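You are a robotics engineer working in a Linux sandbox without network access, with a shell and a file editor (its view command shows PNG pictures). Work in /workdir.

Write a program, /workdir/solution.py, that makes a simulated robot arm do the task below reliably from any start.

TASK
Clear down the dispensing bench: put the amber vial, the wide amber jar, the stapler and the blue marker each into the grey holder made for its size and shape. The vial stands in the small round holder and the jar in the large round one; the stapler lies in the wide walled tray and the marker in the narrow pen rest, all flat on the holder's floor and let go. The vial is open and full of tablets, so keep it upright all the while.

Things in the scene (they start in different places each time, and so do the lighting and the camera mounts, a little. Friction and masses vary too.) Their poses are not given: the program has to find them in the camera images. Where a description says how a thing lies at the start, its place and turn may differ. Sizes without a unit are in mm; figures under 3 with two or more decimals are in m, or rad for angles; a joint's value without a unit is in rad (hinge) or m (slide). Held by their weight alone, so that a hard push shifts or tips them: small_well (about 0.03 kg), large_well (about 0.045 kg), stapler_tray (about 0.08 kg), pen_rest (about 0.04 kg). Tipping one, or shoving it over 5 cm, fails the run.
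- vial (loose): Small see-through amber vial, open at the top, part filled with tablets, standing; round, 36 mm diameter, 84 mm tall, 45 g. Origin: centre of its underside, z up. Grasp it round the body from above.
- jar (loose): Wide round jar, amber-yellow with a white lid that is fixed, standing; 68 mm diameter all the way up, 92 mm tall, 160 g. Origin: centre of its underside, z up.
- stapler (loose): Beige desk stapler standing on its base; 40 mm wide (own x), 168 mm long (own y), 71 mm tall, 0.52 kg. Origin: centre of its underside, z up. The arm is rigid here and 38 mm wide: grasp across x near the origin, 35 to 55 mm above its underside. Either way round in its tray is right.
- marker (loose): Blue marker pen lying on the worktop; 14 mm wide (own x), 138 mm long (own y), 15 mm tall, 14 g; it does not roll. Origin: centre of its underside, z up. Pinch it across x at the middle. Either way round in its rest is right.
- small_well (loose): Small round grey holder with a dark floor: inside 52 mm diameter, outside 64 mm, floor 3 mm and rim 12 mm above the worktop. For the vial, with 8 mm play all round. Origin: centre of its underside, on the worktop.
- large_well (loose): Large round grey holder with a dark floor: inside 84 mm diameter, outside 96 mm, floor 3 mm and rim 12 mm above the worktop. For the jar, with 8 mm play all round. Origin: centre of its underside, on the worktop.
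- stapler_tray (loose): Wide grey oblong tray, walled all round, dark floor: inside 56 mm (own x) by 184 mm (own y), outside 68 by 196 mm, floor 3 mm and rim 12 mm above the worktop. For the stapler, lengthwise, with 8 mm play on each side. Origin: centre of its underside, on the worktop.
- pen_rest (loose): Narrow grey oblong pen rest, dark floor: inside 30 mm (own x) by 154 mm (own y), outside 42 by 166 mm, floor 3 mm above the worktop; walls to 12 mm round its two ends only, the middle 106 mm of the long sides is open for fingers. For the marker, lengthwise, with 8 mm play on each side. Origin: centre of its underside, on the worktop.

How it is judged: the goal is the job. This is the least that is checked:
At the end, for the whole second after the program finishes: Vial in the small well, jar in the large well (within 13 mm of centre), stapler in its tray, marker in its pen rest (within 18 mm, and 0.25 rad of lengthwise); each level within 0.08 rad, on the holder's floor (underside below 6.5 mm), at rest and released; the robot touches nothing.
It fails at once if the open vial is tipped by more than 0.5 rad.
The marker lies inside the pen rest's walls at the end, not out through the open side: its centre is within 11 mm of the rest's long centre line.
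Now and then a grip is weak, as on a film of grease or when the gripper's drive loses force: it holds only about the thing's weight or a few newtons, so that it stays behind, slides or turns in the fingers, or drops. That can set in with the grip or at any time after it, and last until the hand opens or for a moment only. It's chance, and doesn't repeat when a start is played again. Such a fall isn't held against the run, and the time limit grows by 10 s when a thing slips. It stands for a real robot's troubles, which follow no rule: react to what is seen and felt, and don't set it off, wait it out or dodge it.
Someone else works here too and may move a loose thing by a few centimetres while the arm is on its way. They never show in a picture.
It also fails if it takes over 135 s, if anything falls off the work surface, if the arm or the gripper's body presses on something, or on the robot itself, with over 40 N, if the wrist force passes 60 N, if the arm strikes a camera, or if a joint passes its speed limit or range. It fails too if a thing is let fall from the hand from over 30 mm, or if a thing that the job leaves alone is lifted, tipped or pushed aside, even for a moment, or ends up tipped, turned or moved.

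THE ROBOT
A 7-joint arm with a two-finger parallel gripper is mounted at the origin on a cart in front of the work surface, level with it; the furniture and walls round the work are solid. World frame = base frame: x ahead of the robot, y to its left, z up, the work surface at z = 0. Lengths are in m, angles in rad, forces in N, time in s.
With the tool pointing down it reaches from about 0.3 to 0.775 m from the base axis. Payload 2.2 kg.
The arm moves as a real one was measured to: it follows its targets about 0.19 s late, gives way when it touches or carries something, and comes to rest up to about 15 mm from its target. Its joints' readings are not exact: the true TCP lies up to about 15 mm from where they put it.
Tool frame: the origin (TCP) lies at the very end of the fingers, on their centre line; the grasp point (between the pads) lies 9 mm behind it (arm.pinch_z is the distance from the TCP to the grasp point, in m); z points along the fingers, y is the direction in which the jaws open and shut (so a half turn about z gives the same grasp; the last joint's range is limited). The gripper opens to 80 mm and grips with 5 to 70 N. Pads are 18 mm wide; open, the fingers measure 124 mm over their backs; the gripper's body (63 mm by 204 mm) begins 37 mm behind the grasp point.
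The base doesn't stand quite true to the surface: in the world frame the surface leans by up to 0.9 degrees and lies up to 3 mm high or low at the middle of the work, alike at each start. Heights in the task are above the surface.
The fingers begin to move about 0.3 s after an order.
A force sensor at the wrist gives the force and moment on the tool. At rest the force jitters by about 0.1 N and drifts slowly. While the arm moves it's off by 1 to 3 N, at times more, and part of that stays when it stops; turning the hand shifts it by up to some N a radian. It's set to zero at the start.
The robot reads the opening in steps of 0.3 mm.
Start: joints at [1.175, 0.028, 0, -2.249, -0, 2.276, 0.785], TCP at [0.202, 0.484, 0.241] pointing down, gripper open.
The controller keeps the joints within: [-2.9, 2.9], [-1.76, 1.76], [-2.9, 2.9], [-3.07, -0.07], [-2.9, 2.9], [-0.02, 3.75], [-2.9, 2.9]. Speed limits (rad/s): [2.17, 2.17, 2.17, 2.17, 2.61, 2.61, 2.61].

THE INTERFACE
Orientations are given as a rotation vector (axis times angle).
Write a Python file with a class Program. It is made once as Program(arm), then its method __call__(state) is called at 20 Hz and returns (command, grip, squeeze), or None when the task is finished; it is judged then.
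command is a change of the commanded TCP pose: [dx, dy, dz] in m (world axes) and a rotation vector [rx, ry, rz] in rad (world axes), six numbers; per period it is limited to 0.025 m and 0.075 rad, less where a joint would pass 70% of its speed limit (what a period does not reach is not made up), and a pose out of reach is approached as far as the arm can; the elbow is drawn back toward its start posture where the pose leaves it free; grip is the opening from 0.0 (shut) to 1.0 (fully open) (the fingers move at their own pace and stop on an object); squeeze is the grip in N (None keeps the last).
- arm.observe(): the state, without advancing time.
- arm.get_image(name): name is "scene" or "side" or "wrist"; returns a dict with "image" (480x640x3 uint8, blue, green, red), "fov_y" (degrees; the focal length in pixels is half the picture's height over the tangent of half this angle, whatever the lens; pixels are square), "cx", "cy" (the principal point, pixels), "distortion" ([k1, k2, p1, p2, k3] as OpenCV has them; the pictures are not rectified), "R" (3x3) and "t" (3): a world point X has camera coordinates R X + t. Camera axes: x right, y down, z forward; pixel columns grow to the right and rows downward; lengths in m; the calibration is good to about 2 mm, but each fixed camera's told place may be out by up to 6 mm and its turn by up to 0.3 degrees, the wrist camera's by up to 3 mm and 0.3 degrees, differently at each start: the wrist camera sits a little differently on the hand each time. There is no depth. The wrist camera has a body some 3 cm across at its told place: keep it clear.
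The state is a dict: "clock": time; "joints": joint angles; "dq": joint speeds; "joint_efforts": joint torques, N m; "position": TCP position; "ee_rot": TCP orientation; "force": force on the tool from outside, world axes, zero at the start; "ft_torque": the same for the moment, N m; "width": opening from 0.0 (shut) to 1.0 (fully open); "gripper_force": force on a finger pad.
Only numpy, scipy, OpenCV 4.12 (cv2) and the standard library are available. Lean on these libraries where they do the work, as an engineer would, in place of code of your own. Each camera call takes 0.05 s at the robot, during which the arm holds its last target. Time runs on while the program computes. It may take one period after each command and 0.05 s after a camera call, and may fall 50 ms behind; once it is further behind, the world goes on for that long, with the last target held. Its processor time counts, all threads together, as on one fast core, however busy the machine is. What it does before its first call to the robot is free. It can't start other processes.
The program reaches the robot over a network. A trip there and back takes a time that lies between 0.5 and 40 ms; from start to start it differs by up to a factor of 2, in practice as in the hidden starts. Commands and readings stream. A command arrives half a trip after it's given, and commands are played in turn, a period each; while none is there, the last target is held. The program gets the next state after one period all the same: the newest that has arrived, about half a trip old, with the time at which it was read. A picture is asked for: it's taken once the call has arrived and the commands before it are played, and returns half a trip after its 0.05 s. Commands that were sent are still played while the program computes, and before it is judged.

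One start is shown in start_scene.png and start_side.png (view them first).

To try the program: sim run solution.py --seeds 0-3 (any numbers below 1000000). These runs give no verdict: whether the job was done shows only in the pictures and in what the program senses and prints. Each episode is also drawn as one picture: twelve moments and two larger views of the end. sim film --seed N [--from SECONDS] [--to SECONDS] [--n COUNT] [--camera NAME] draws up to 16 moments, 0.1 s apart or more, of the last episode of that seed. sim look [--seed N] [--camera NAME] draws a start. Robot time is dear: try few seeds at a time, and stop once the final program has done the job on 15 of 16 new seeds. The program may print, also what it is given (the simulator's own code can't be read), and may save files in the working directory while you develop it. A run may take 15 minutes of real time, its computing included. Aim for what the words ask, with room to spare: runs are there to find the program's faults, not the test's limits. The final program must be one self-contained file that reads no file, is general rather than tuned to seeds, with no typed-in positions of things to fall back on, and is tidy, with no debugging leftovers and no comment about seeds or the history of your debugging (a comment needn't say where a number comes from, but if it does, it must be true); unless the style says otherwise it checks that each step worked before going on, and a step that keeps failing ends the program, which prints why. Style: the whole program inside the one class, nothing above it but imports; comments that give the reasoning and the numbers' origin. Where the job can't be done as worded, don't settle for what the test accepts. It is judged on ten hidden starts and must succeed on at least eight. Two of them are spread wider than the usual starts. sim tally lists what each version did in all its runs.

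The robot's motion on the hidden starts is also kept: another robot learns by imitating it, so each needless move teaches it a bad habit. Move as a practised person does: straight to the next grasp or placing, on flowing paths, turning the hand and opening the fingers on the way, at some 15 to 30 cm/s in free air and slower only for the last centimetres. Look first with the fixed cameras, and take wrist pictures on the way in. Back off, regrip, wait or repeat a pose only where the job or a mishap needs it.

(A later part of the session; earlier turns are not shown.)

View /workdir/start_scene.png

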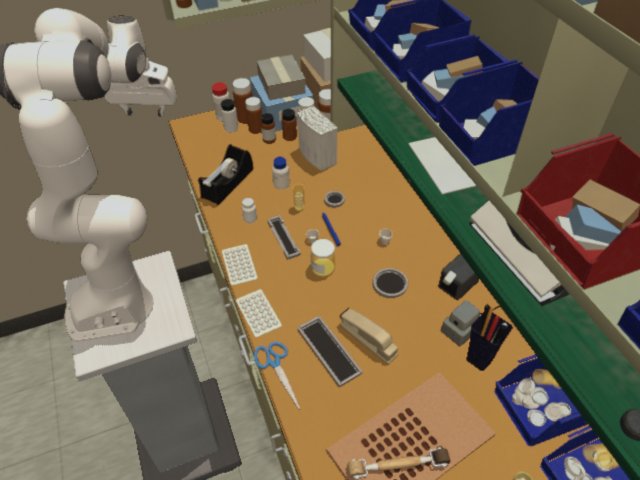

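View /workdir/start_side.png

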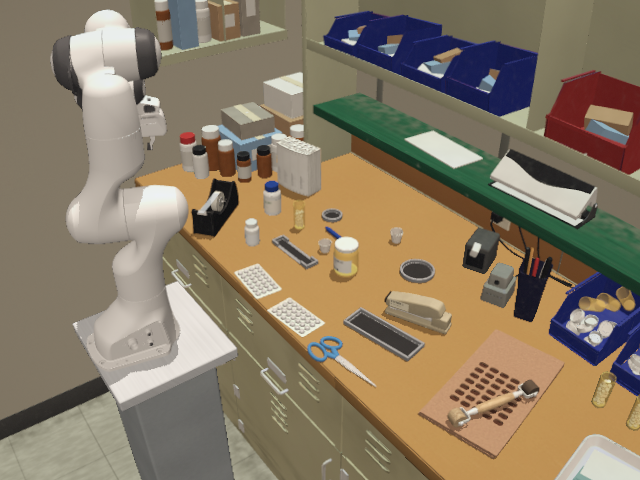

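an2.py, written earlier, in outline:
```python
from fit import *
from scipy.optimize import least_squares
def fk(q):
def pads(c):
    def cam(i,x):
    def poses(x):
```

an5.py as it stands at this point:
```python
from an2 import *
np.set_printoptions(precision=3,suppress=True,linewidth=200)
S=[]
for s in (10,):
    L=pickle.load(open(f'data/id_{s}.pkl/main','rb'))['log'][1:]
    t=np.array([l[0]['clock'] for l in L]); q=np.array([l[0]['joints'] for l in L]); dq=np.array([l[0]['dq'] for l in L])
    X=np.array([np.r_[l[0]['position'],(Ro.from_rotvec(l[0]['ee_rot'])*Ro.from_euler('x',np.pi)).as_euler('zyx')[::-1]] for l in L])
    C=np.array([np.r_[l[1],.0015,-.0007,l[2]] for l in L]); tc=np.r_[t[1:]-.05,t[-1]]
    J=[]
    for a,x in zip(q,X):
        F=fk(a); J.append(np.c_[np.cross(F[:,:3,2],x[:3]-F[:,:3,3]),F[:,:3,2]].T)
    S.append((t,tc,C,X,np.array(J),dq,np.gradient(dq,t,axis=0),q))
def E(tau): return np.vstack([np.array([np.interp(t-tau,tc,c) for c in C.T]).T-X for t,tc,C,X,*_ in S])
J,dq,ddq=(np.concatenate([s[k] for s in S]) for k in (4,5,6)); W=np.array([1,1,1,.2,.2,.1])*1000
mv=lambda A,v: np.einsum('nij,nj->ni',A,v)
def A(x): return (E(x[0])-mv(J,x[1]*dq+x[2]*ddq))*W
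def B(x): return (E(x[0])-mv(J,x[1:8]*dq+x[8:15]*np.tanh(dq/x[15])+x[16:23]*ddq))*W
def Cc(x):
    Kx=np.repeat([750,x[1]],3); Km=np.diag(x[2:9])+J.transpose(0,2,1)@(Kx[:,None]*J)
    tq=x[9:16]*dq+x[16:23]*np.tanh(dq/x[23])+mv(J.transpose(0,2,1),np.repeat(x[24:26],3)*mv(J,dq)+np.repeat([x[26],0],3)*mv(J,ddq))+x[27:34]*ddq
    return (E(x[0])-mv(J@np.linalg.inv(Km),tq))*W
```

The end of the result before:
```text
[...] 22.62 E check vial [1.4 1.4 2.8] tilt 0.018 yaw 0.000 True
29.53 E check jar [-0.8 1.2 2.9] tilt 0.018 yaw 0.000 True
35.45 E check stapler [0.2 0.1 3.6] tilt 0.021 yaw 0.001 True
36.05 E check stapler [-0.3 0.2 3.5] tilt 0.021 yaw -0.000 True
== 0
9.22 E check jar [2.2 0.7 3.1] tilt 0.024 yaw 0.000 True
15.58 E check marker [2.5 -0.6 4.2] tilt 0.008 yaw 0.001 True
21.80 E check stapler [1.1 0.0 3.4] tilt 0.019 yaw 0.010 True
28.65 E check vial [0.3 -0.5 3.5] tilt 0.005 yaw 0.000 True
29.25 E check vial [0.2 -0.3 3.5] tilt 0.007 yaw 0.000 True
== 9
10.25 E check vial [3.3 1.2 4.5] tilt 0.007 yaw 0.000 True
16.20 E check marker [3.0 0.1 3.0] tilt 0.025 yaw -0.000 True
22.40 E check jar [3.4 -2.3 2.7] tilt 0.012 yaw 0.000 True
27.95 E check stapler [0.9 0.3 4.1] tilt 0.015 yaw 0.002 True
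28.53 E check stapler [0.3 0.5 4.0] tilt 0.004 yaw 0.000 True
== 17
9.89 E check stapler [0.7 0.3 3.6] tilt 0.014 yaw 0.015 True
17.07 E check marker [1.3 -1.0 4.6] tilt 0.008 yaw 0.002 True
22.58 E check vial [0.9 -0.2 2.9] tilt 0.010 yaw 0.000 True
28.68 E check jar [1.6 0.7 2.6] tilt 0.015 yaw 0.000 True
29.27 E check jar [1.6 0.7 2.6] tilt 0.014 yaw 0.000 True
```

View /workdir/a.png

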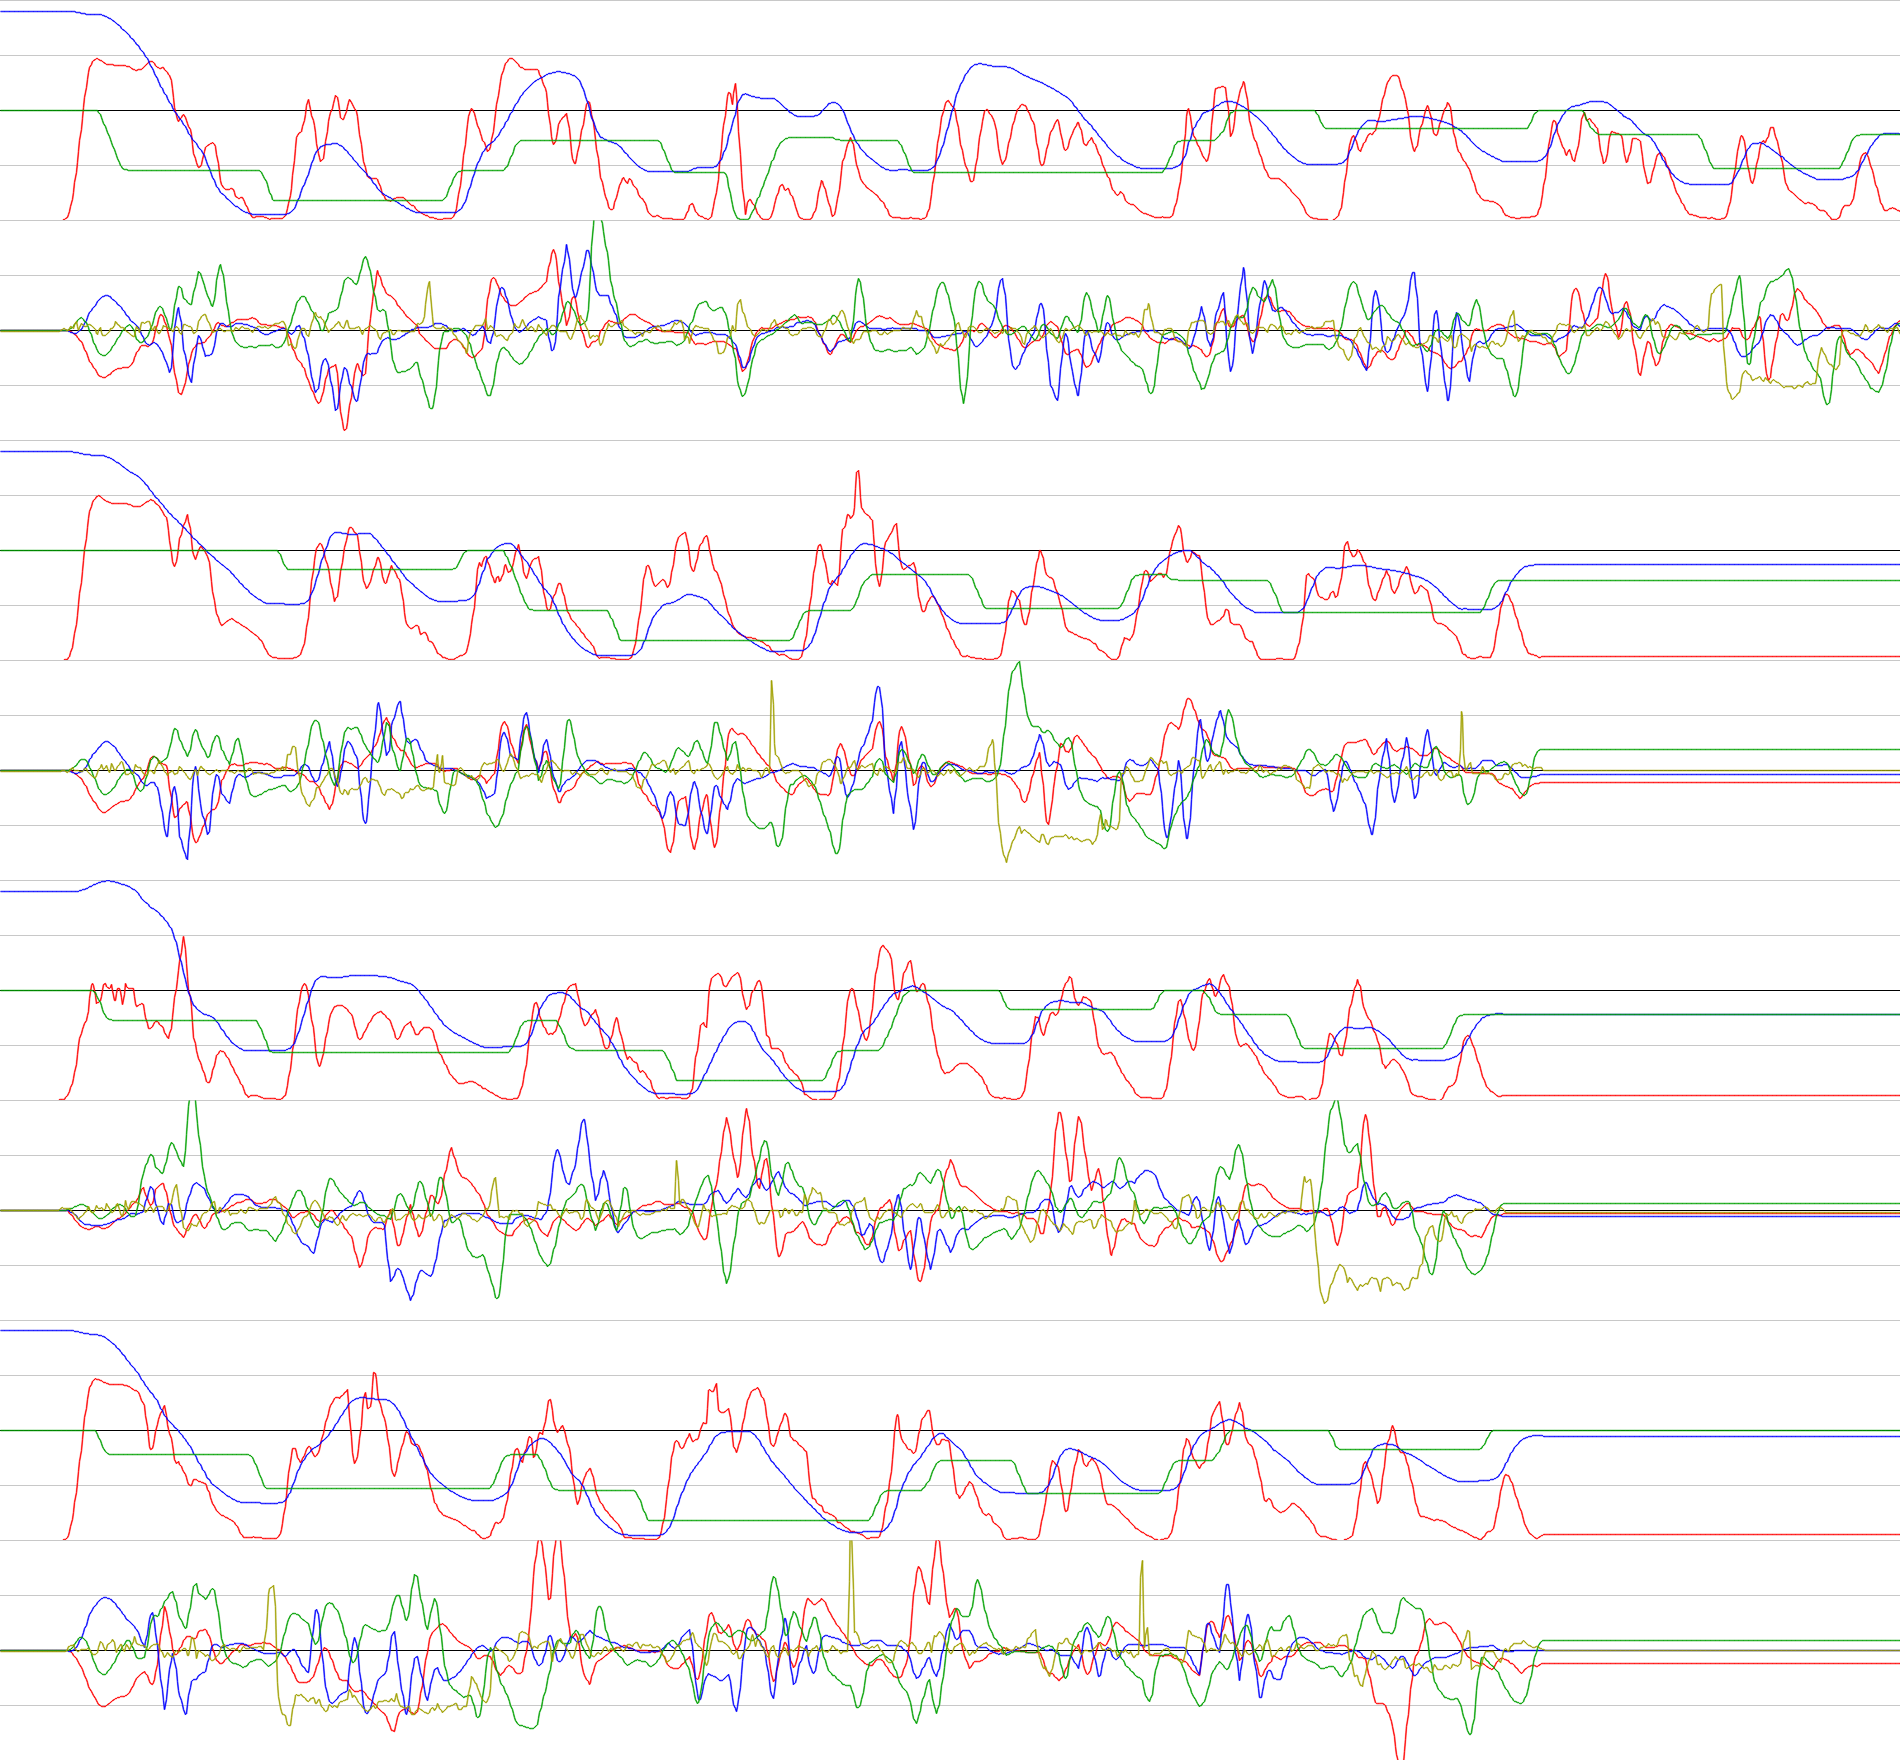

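```bash
cd /workdir; cat > c.sh <<'E'
awk -v a=$2 -v b=$3 '$1>a&&$1<b' data/run_$1.pkl/log | sed 's/ b \[[^]]*\]//; s/cpu.*//; s/ M \[[^]]*\]//'
E
bash c.sh 23 12.7 13.9; bash c.sh 9 12.5 12.95;  bash c.sh 17 15.6 16.5
cat > an6.py <<'E'
from an2 import *
import sys
np.set_printoptions(precision=3,suppress=True,linewidth=200)
mv=lambda A,v: np.einsum('nij,nj->ni',A,v)
S=[]
for s in sys.argv[1:]:
    L=pickle.load(open(f'data/run_{s}.pkl/rec','rb'))
    t=np.array([l[0]['clock'] for l in L]); dq=np.array([l[0]['dq'] for l in L]); X=np.array([l[1] for l in L]); C=np.array([l[2] for l in L]); tc=np.r_[t[1:]-.05,t[-1]]
    tc=np.c_[tc-.049,tc].ravel()[1:]; C=np.repeat(C,2,0)[:-1]
    J=np.array([np.c_[np.cross(F[:,:3,2],l[0]['position']-F[:,:3,3]),F[:,:3,2]].T for l in L for F in [fk(l[0]['joints'])]])
    dq=mv(np.linalg.pinv(J),mv(J,dq)); z=np.zeros(7);o=[]
    for v,h in zip(dq,np.gradient(t)): z=np.clip(z+v*h/.002,-1,1);o.append(z)
    Fz=np.array([l[0]['force'][2] for l in L])*(np.array([l[4] for l in L])>0)
    S.append((t,tc,C,X,J,dq,np.gradient(dq,t,axis=0),np.array(o),Fz))
X,J,dq,ddq,s,Fz=(np.concatenate([s[k] for s in S]) for k in range(3,9)); JT=J.transpose(0,2,1); RZ=Ro.from_euler('z',X[:,3:4]).as_matrix()
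def E(tau,w):
    e=np.vstack([np.array([sum(k*np.interp(t-tau+d*w,tc,c) for k,d in zip([1,2,3,2,1],[-1,-.5,0,.5,1]))/9 for c in C.T]).T-X for t,tc,C,X,*_ in S]); return np.c_[e[:,:3],mv(RZ,e[:,:2:-1])]
V=mv(J,dq); slow=np.hypot(V[:,0],V[:,1])<.04
W=np.array([1,1,1,.15,.15,.08])*1000*(.5+.5*slow[:,None])
def f(x):
    Km=np.diag([40,30,50,25,35,25,10])+JT@(np.repeat(x[1:3],3)[:,None]*J); F=x[17]*mv(J,ddq)[:,:3]; F[:,2]-=x[18]*Fz
    return (E(x[0],x[19])-mv(J@np.linalg.inv(Km),x[3:10]*dq+x[10:17]*s+mv(JT[:,:,:3],F)))*W
x0=np.array([.245,185,5.6,1.2,4.7,3.2,4,4,1.3,.7,.16,.41,.08,.37,.3,.57,.155,1.15,.3,.1])
print(f(x0)[slow].std(0),f(x0)[~slow].std(0)*2,f(x0).mean(0))
r=least_squares(lambda x:np.r_[(lambda e:e-e.mean(0))(f(x0*np.exp(x))).ravel(),8*x],0*x0,loss='soft_l1'); x=x0*np.exp(r.x); print(x);print(f(x)[slow].std(0),f(x)[~slow].std(0)*2,f(x).mean(0))
E
python3 an6.py 23 0 9 17
```

```text
12.72 T [475.2 288.0 55.2 2802.1 6.7 7.2] tg [475.0 289.1 53.2 2800.2] dr [-0.1 0.7 -1.0 -1.9] F [-1.2 0.8 -0.0] w 36.7/0 g 0.0 
12.78 T [475.3 287.9 55.1 2803.4 7.1 7.7] tg [475.0 289.1 53.2 2800.2] dr [-0.2 0.9 -1.2 -3.0] F [-1.3 1.0 0.7] w 34.4/0 g 19.9 
12.82 e place vial
12.82 T [475.3 287.9 55.1 2804.3 7.2 7.8] tg [475.0 289.1 54.7 2800.2] dr [-0.2 0.9 -1.4 -3.8] F [-1.4 0.9 0.5] w 34.4/0 g 19.9 
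12.88 T [475.3 287.9 55.1 2804.8 7.0 7.7] tg [475.0 289.1 57.3 2800.2] dr [-0.2 0.8 -1.3 -3.5] F [-1.4 0.6 0.9] w 34.4/0 g 19.9 
12.93 T [475.4 287.9 55.1 2805.1 6.9 7.6] tg [475.0 289.1 62.4 2800.2] dr [-0.2 0.7 -1.2 -3.2] F [-1.5 1.0 0.8] w 34.4/0 g 19.9 
12.97 E MISHAP the grip on the vial is weak
12.97 e put_back vial
12.97 T [475.4 287.9 55.1 2805.3 6.5 7.4] tg [475.0 289.1 62.4 2800.2] dr [-0.2 0.6 -0.9 -2.8] F [-1.4 0.8 -0.9] w 34.2/0 g 4.7 
13.03 T [475.4 288.2 55.2 2805.5 5.2 6.1] tg [475.0 289.1 62.4 2800.2] dr [-0.2 0.3 -0.3 -2.7] F [-1.7 1.2 -0.5] w 34.4/0 g 1.5 
13.07 T [475.6 288.6 55.9 2806.2 3.6 3.5] tg [475.0 289.1 62.4 2800.2] dr [-0.4 0.0 0.5 -3.3] F [-1.6 1.0 -1.3] w 34.4/0 g 1.3 
13.12 T [476.2 289.0 57.6 2807.7 2.9 -0.6] tg [475.0 289.1 62.4 2800.2] dr [-1.0 -0.3 0.8 -4.8] F [-1.5 1.0 -0.0] w 34.4/0 g 1.2 
13.18 T [476.7 289.4 58.9 2809.1 2.6 -3.7] tg [475.0 289.1 62.4 2800.2] dr [-1.3 -0.5 1.7 -5.8] F [-1.5 0.8 0.4] w 34.7/0 g 1.2 
13.22 H 16 [1.1 0.0 54.9] [-7.6 -0.0] ('[1.3 0.3 57.4]', '[-5.5 1.7]') 0.91/0.58
13.22 T [476.8 289.6 59.3 2809.7 1.6 -5.2] tg [475.0 289.1 63.8 2800.2] dr [-1.2 -0.4 2.3 -5.8] F [-1.0 1.0 0.3] w 34.7/0 g 1.2 
13.38 T [476.9 289.5 59.3 2808.7 -0.7 -6.8] tg [475.0 289.1 66.5 2800.2] dr [-1.3 -0.2 2.6 -5.9] F [-1.3 0.9 0.1] w 34.7/0 g 1.2 
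13.43 T [476.9 289.4 59.2 2808.2 -0.9 -7.0] tg [475.0 289.1 71.6 2800.2] dr [-1.2 -0.2 2.1 -4.9] F [-1.4 0.5 0.1] w 34.7/0 g 1.2 
13.47 T [476.9 289.5 59.3 2807.9 -1.1 -7.2] tg [475.0 289.1 78.6 2800.2] dr [-1.1 -0.2 1.9 -4.0] F [-1.6 0.6 -0.4] w 34.7/0 g 1.2 
13.53 T [477.0 289.6 59.8 2807.2 -1.2 -7.8] tg [475.0 289.1 87.6 2800.2] dr [-1.0 -0.3 1.7 -3.0] F [-1.5 0.4 -0.9] w 34.7/0 g 1.2 
13.57 T [477.0 289.7 61.4 2806.4 -1.7 -7.4] tg [475.0 289.1 97.6 2800.2] dr [-1.0 -0.4 1.9 -2.3] F [-1.0 0.4 -1.1] w 34.7/0 g 1.2 
13.62 T [477.0 289.7 64.6 2805.3 -2.7 -6.0] tg [475.0 289.1 107.6 2800.2] dr [-1.0 -0.4 2.0 -1.8] F [-1.4 0.3 -2.2] w 34.7/0 g 1.2 
13.68 T [477.0 289.7 69.9 2804.3 -4.0 -4.1] tg [475.0 289.1 117.6 2800.2] dr [-1.0 -0.4 2.1 -1.5] F [-1.2 0.5 -2.1] w 34.7/0 g 1.2 
13.72 T [477.0 289.8 77.5 2803.5 -5.1 -1.7] tg [475.0 289.1 127.6 2800.2] dr [-1.1 -0.4 1.7 -1.2] F [-1.0 0.3 -2.0] w 34.4/0 g 1.2 
13.78 T [477.1 289.9 86.9 2802.8 -5.7 0.4] tg [475.0 289.1 137.6 2800.2] dr [-1.2 -0.5 1.0 -0.9] F [-1.5 0.7 -0.7] w 31.2/0 g 0.0 
13.82 E MISHAP the vial slipped out of the fingers
13.82 e let_go vial
13.82 T [477.3 290.1 97.6 2802.4 -5.6 1.9] tg [475.0 289.1 137.6 2800.2] dr [-1.3 -0.7 -0.1 -0.8] F [-0.9 1.0 -0.7] w 21.4/58 g 0.0 
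13.88 T [477.3 290.3 108.9 2802.1 -5.0 2.7] tg [475.0 289.1 137.6 2800.2] dr [-1.6 -1.0 -1.3 -1.0] F [-0.8 -0.2 0.4] w 11.3/58 g 0.0 
12.53 T [672.3 2.3 7.0 1480.5 2.9 1.5] tg [673.6 2.3 3.7 1484.2] dr [0.7 0.0 -1.9 0.7] F [-0.2 -0.2 -0.1] w 36.0/0 g 0.0 
12.57 T [672.5 2.2 7.1 1482.3 3.8 1.2] tg [673.6 2.3 3.7 1484.2] dr [0.5 0.1 -1.9 -0.1] F [0.1 0.1 0.1] w 35.7/0 g 0.0 
12.62 T [672.5 2.0 7.1 1483.7 4.6 0.9] tg [673.6 2.3 3.7 1484.2] dr [0.5 0.2 -1.8 -0.7] F [-0.0 0.2 -0.1] w 32.7/0 g 0.0 
12.68 T [672.6 1.9 7.1 1485.0 5.4 0.8] tg [673.6 2.3 3.7 1484.2] dr [0.5 0.3 -1.8 -1.2] F [-0.3 -0.1 0.3] w 28.4/0 g 0.0 
12.72 T [672.6 1.7 7.1 1486.0 6.2 0.8] tg [673.6 2.3 3.7 1484.2] dr [0.5 0.4 -1.8 -1.6] F [-0.3 -0.1 0.1] w 23.6/0 g 0.0 
12.78 T [672.6 1.5 6.9 1486.9 6.9 0.8] tg [673.6 2.3 3.7 1484.2] dr [0.5 0.5 -1.7 -2.0] F [-0.1 -0.4 0.1] w 18.9/0 g 0.0 
12.82 T [672.6 1.4 6.7 1487.6 7.5 0.9] tg [673.6 2.3 3.7 1484.2] dr [0.6 0.7 -1.9 -2.7] F [-1.6 0.4 4.9] w 14.1/0 g 20.3 
12.88 e place marker
12.88 T [672.8 1.3 6.7 1488.2 7.9 0.6] tg [673.6 2.3 5.1 1484.2] dr [0.6 0.8 -2.3 -3.5] F [-0.1 -0.2 0.2] w 14.1/0 g 20.0 
12.93 T [673.0 1.3 6.7 1488.8 8.4 0.3] tg [673.6 2.3 7.8 1484.2] dr [0.4 0.7 -2.1 -3.4] F [-0.3 -0.2 1.1] w 14.1/0 g 20.0 
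15.62 T [685.2 96.7 23.7 1775.1 -13.0 6.4] tg [692.8 98.0 10.1 1770.2] dr [4.4 1.3 -0.8 -2.6] F [0.0 0.1 -0.1] w 14.1/0 g 20.0 
15.68 T [685.5 96.4 21.2 1774.9 -11.3 5.2] tg [692.7 98.0 8.5 1770.2] dr [3.9 1.3 -1.6 -2.4] F [-0.1 -0.1 -0.2] w 14.1/0 g 20.0 
15.72 T [686.0 96.1 19.0 1774.6 -9.5 4.3] tg [692.7 98.0 7.1 1770.2] dr [3.4 1.2 -2.0 -2.2] F [-0.3 -0.3 0.0] w 14.1/0 g 20.0 
15.78 T [686.5 96.0 17.0 1774.4 -7.9 3.8] tg [692.7 98.0 6.8 1770.2] dr [2.9 1.1 -2.3 -2.1] F [-0.1 0.0 0.4] w 14.1/0 g 20.0 
15.82 e arrived False
15.82 T [687.2 96.0 15.1 1774.2 -6.3 3.4] tg [692.7 98.0 5.9 1770.2] dr [2.5 1.1 -2.4 -2.0] F [0.2 -0.1 0.1] w 14.1/0 g 20.0 
15.88 T [687.8 96.1 13.4 1774.0 -4.7 3.2] tg [692.7 98.0 5.0 1770.2] dr [2.2 1.0 -2.7 -2.0] F [-0.1 0.5 0.0] w 14.1/0 g 20.0 
15.93 T [688.5 96.2 12.0 1774.0 -3.3 3.1] tg [692.7 98.0 4.1 1770.2] dr [1.8 0.9 -2.9 -2.0] F [-0.1 0.2 -0.4] w 14.1/0 g 20.0 
15.97 T [689.1 96.4 10.9 1774.1 -1.9 3.0] tg [692.7 98.0 3.2 1770.2] dr [1.6 0.7 -3.1 -2.1] F [-0.3 -0.1 -0.1] w 14.1/0 g 20.0 
16.02 T [689.8 96.7 10.0 1774.1 -0.7 2.7] tg [692.7 98.0 2.3 1770.2] dr [1.2 0.6 -3.2 -2.2] F [-0.6 -0.3 -0.1] w 14.1/0 g 20.0 
16.07 T [690.4 96.9 9.1 1774.2 0.5 2.4] tg [692.7 98.0 1.4 1770.2] dr [0.9 0.5 -3.2 -2.2] F [-0.2 0.1 -0.1] w 14.1/0 g 20.0 
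16.12 e let_go marker
16.12 T [691.0 97.0 8.3 1774.4 1.5 2.0] tg [692.7 98.0 8.3 1770.2] dr [0.5 0.4 -3.2 -2.4] F [-5.8 -0.6 15.2] w 14.1/36 g 20.0 
16.18 T [692.0 97.2 8.6 1774.7 2.5 0.1] tg [692.7 98.0 8.3 1770.2] dr [-0.1 0.4 -4.4 -3.1] F [-0.6 -0.2 1.6] w 14.1/36 g 20.0 
16.23 T [692.7 97.4 8.5 1775.0 3.2 -0.9] tg [692.7 98.0 8.3 1770.2] dr [-0.5 0.4 -5.2 -3.8] F [-0.5 -0.3 1.7] w 14.1/36 g 20.0 
16.27 T [693.2 97.5 8.5 1775.2 3.6 -1.6] tg [692.7 98.0 8.3 1770.2] dr [-0.7 0.4 -5.3 -4.4] F [-0.6 -0.2 1.0] w 14.1/36 g 20.0 
16.32 T [693.6 97.5 9.0 1775.1 3.7 -2.5] tg [692.7 98.0 8.3 1770.2] dr [-0.9 0.5 -4.8 -4.7] F [-0.1 0.1 0.5] w 14.1/36 g 20.0 
16.38 T [694.0 97.5 9.3 1775.0 3.8 -3.3] tg [692.7 98.0 8.3 1770.2] dr [-1.2 0.6 -3.2 -4.7] F [0.2 0.2 0.3] w 14.1/36 g 20.0 
16.43 T [694.1 97.4 9.4 1775.0 4.0 -3.6] tg [692.7 98.0 8.3 1770.2] dr [-1.3 0.6 -1.9 -4.7] F [-0.2 0.3 0.2] w 14.1/36 g 20.0 
16.48 T [694.1 97.3 9.4 1774.8 4.1 -3.6] tg [692.7 98.0 8.3 1770.2] dr [-1.4 0.8 -1.1 -4.6] F [0.0 0.3 0.1] w 14.6/36 g 0.0 
[3.526 3.595 2.803 2.278 2.479 0.651] [2.9   3.425 2.65  2.348 2.417 0.606] [-3.502 -4.371  1.412 -2.7    1.533  0.134]
[  0.251 230.376   6.535   0.248   4.859   1.868   3.709   4.739   2.329   0.404   0.37    0.344   0.348   0.518   0.425   0.54    0.222   1.441   0.51    0.157]
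[3.457 3.423 2.591 2.206 2.538 0.712] [2.619 3.071 2.273 2.308 2.647 0.579] [-3.621 -4.325  1.137 -2.731  1.545  0.123]
```

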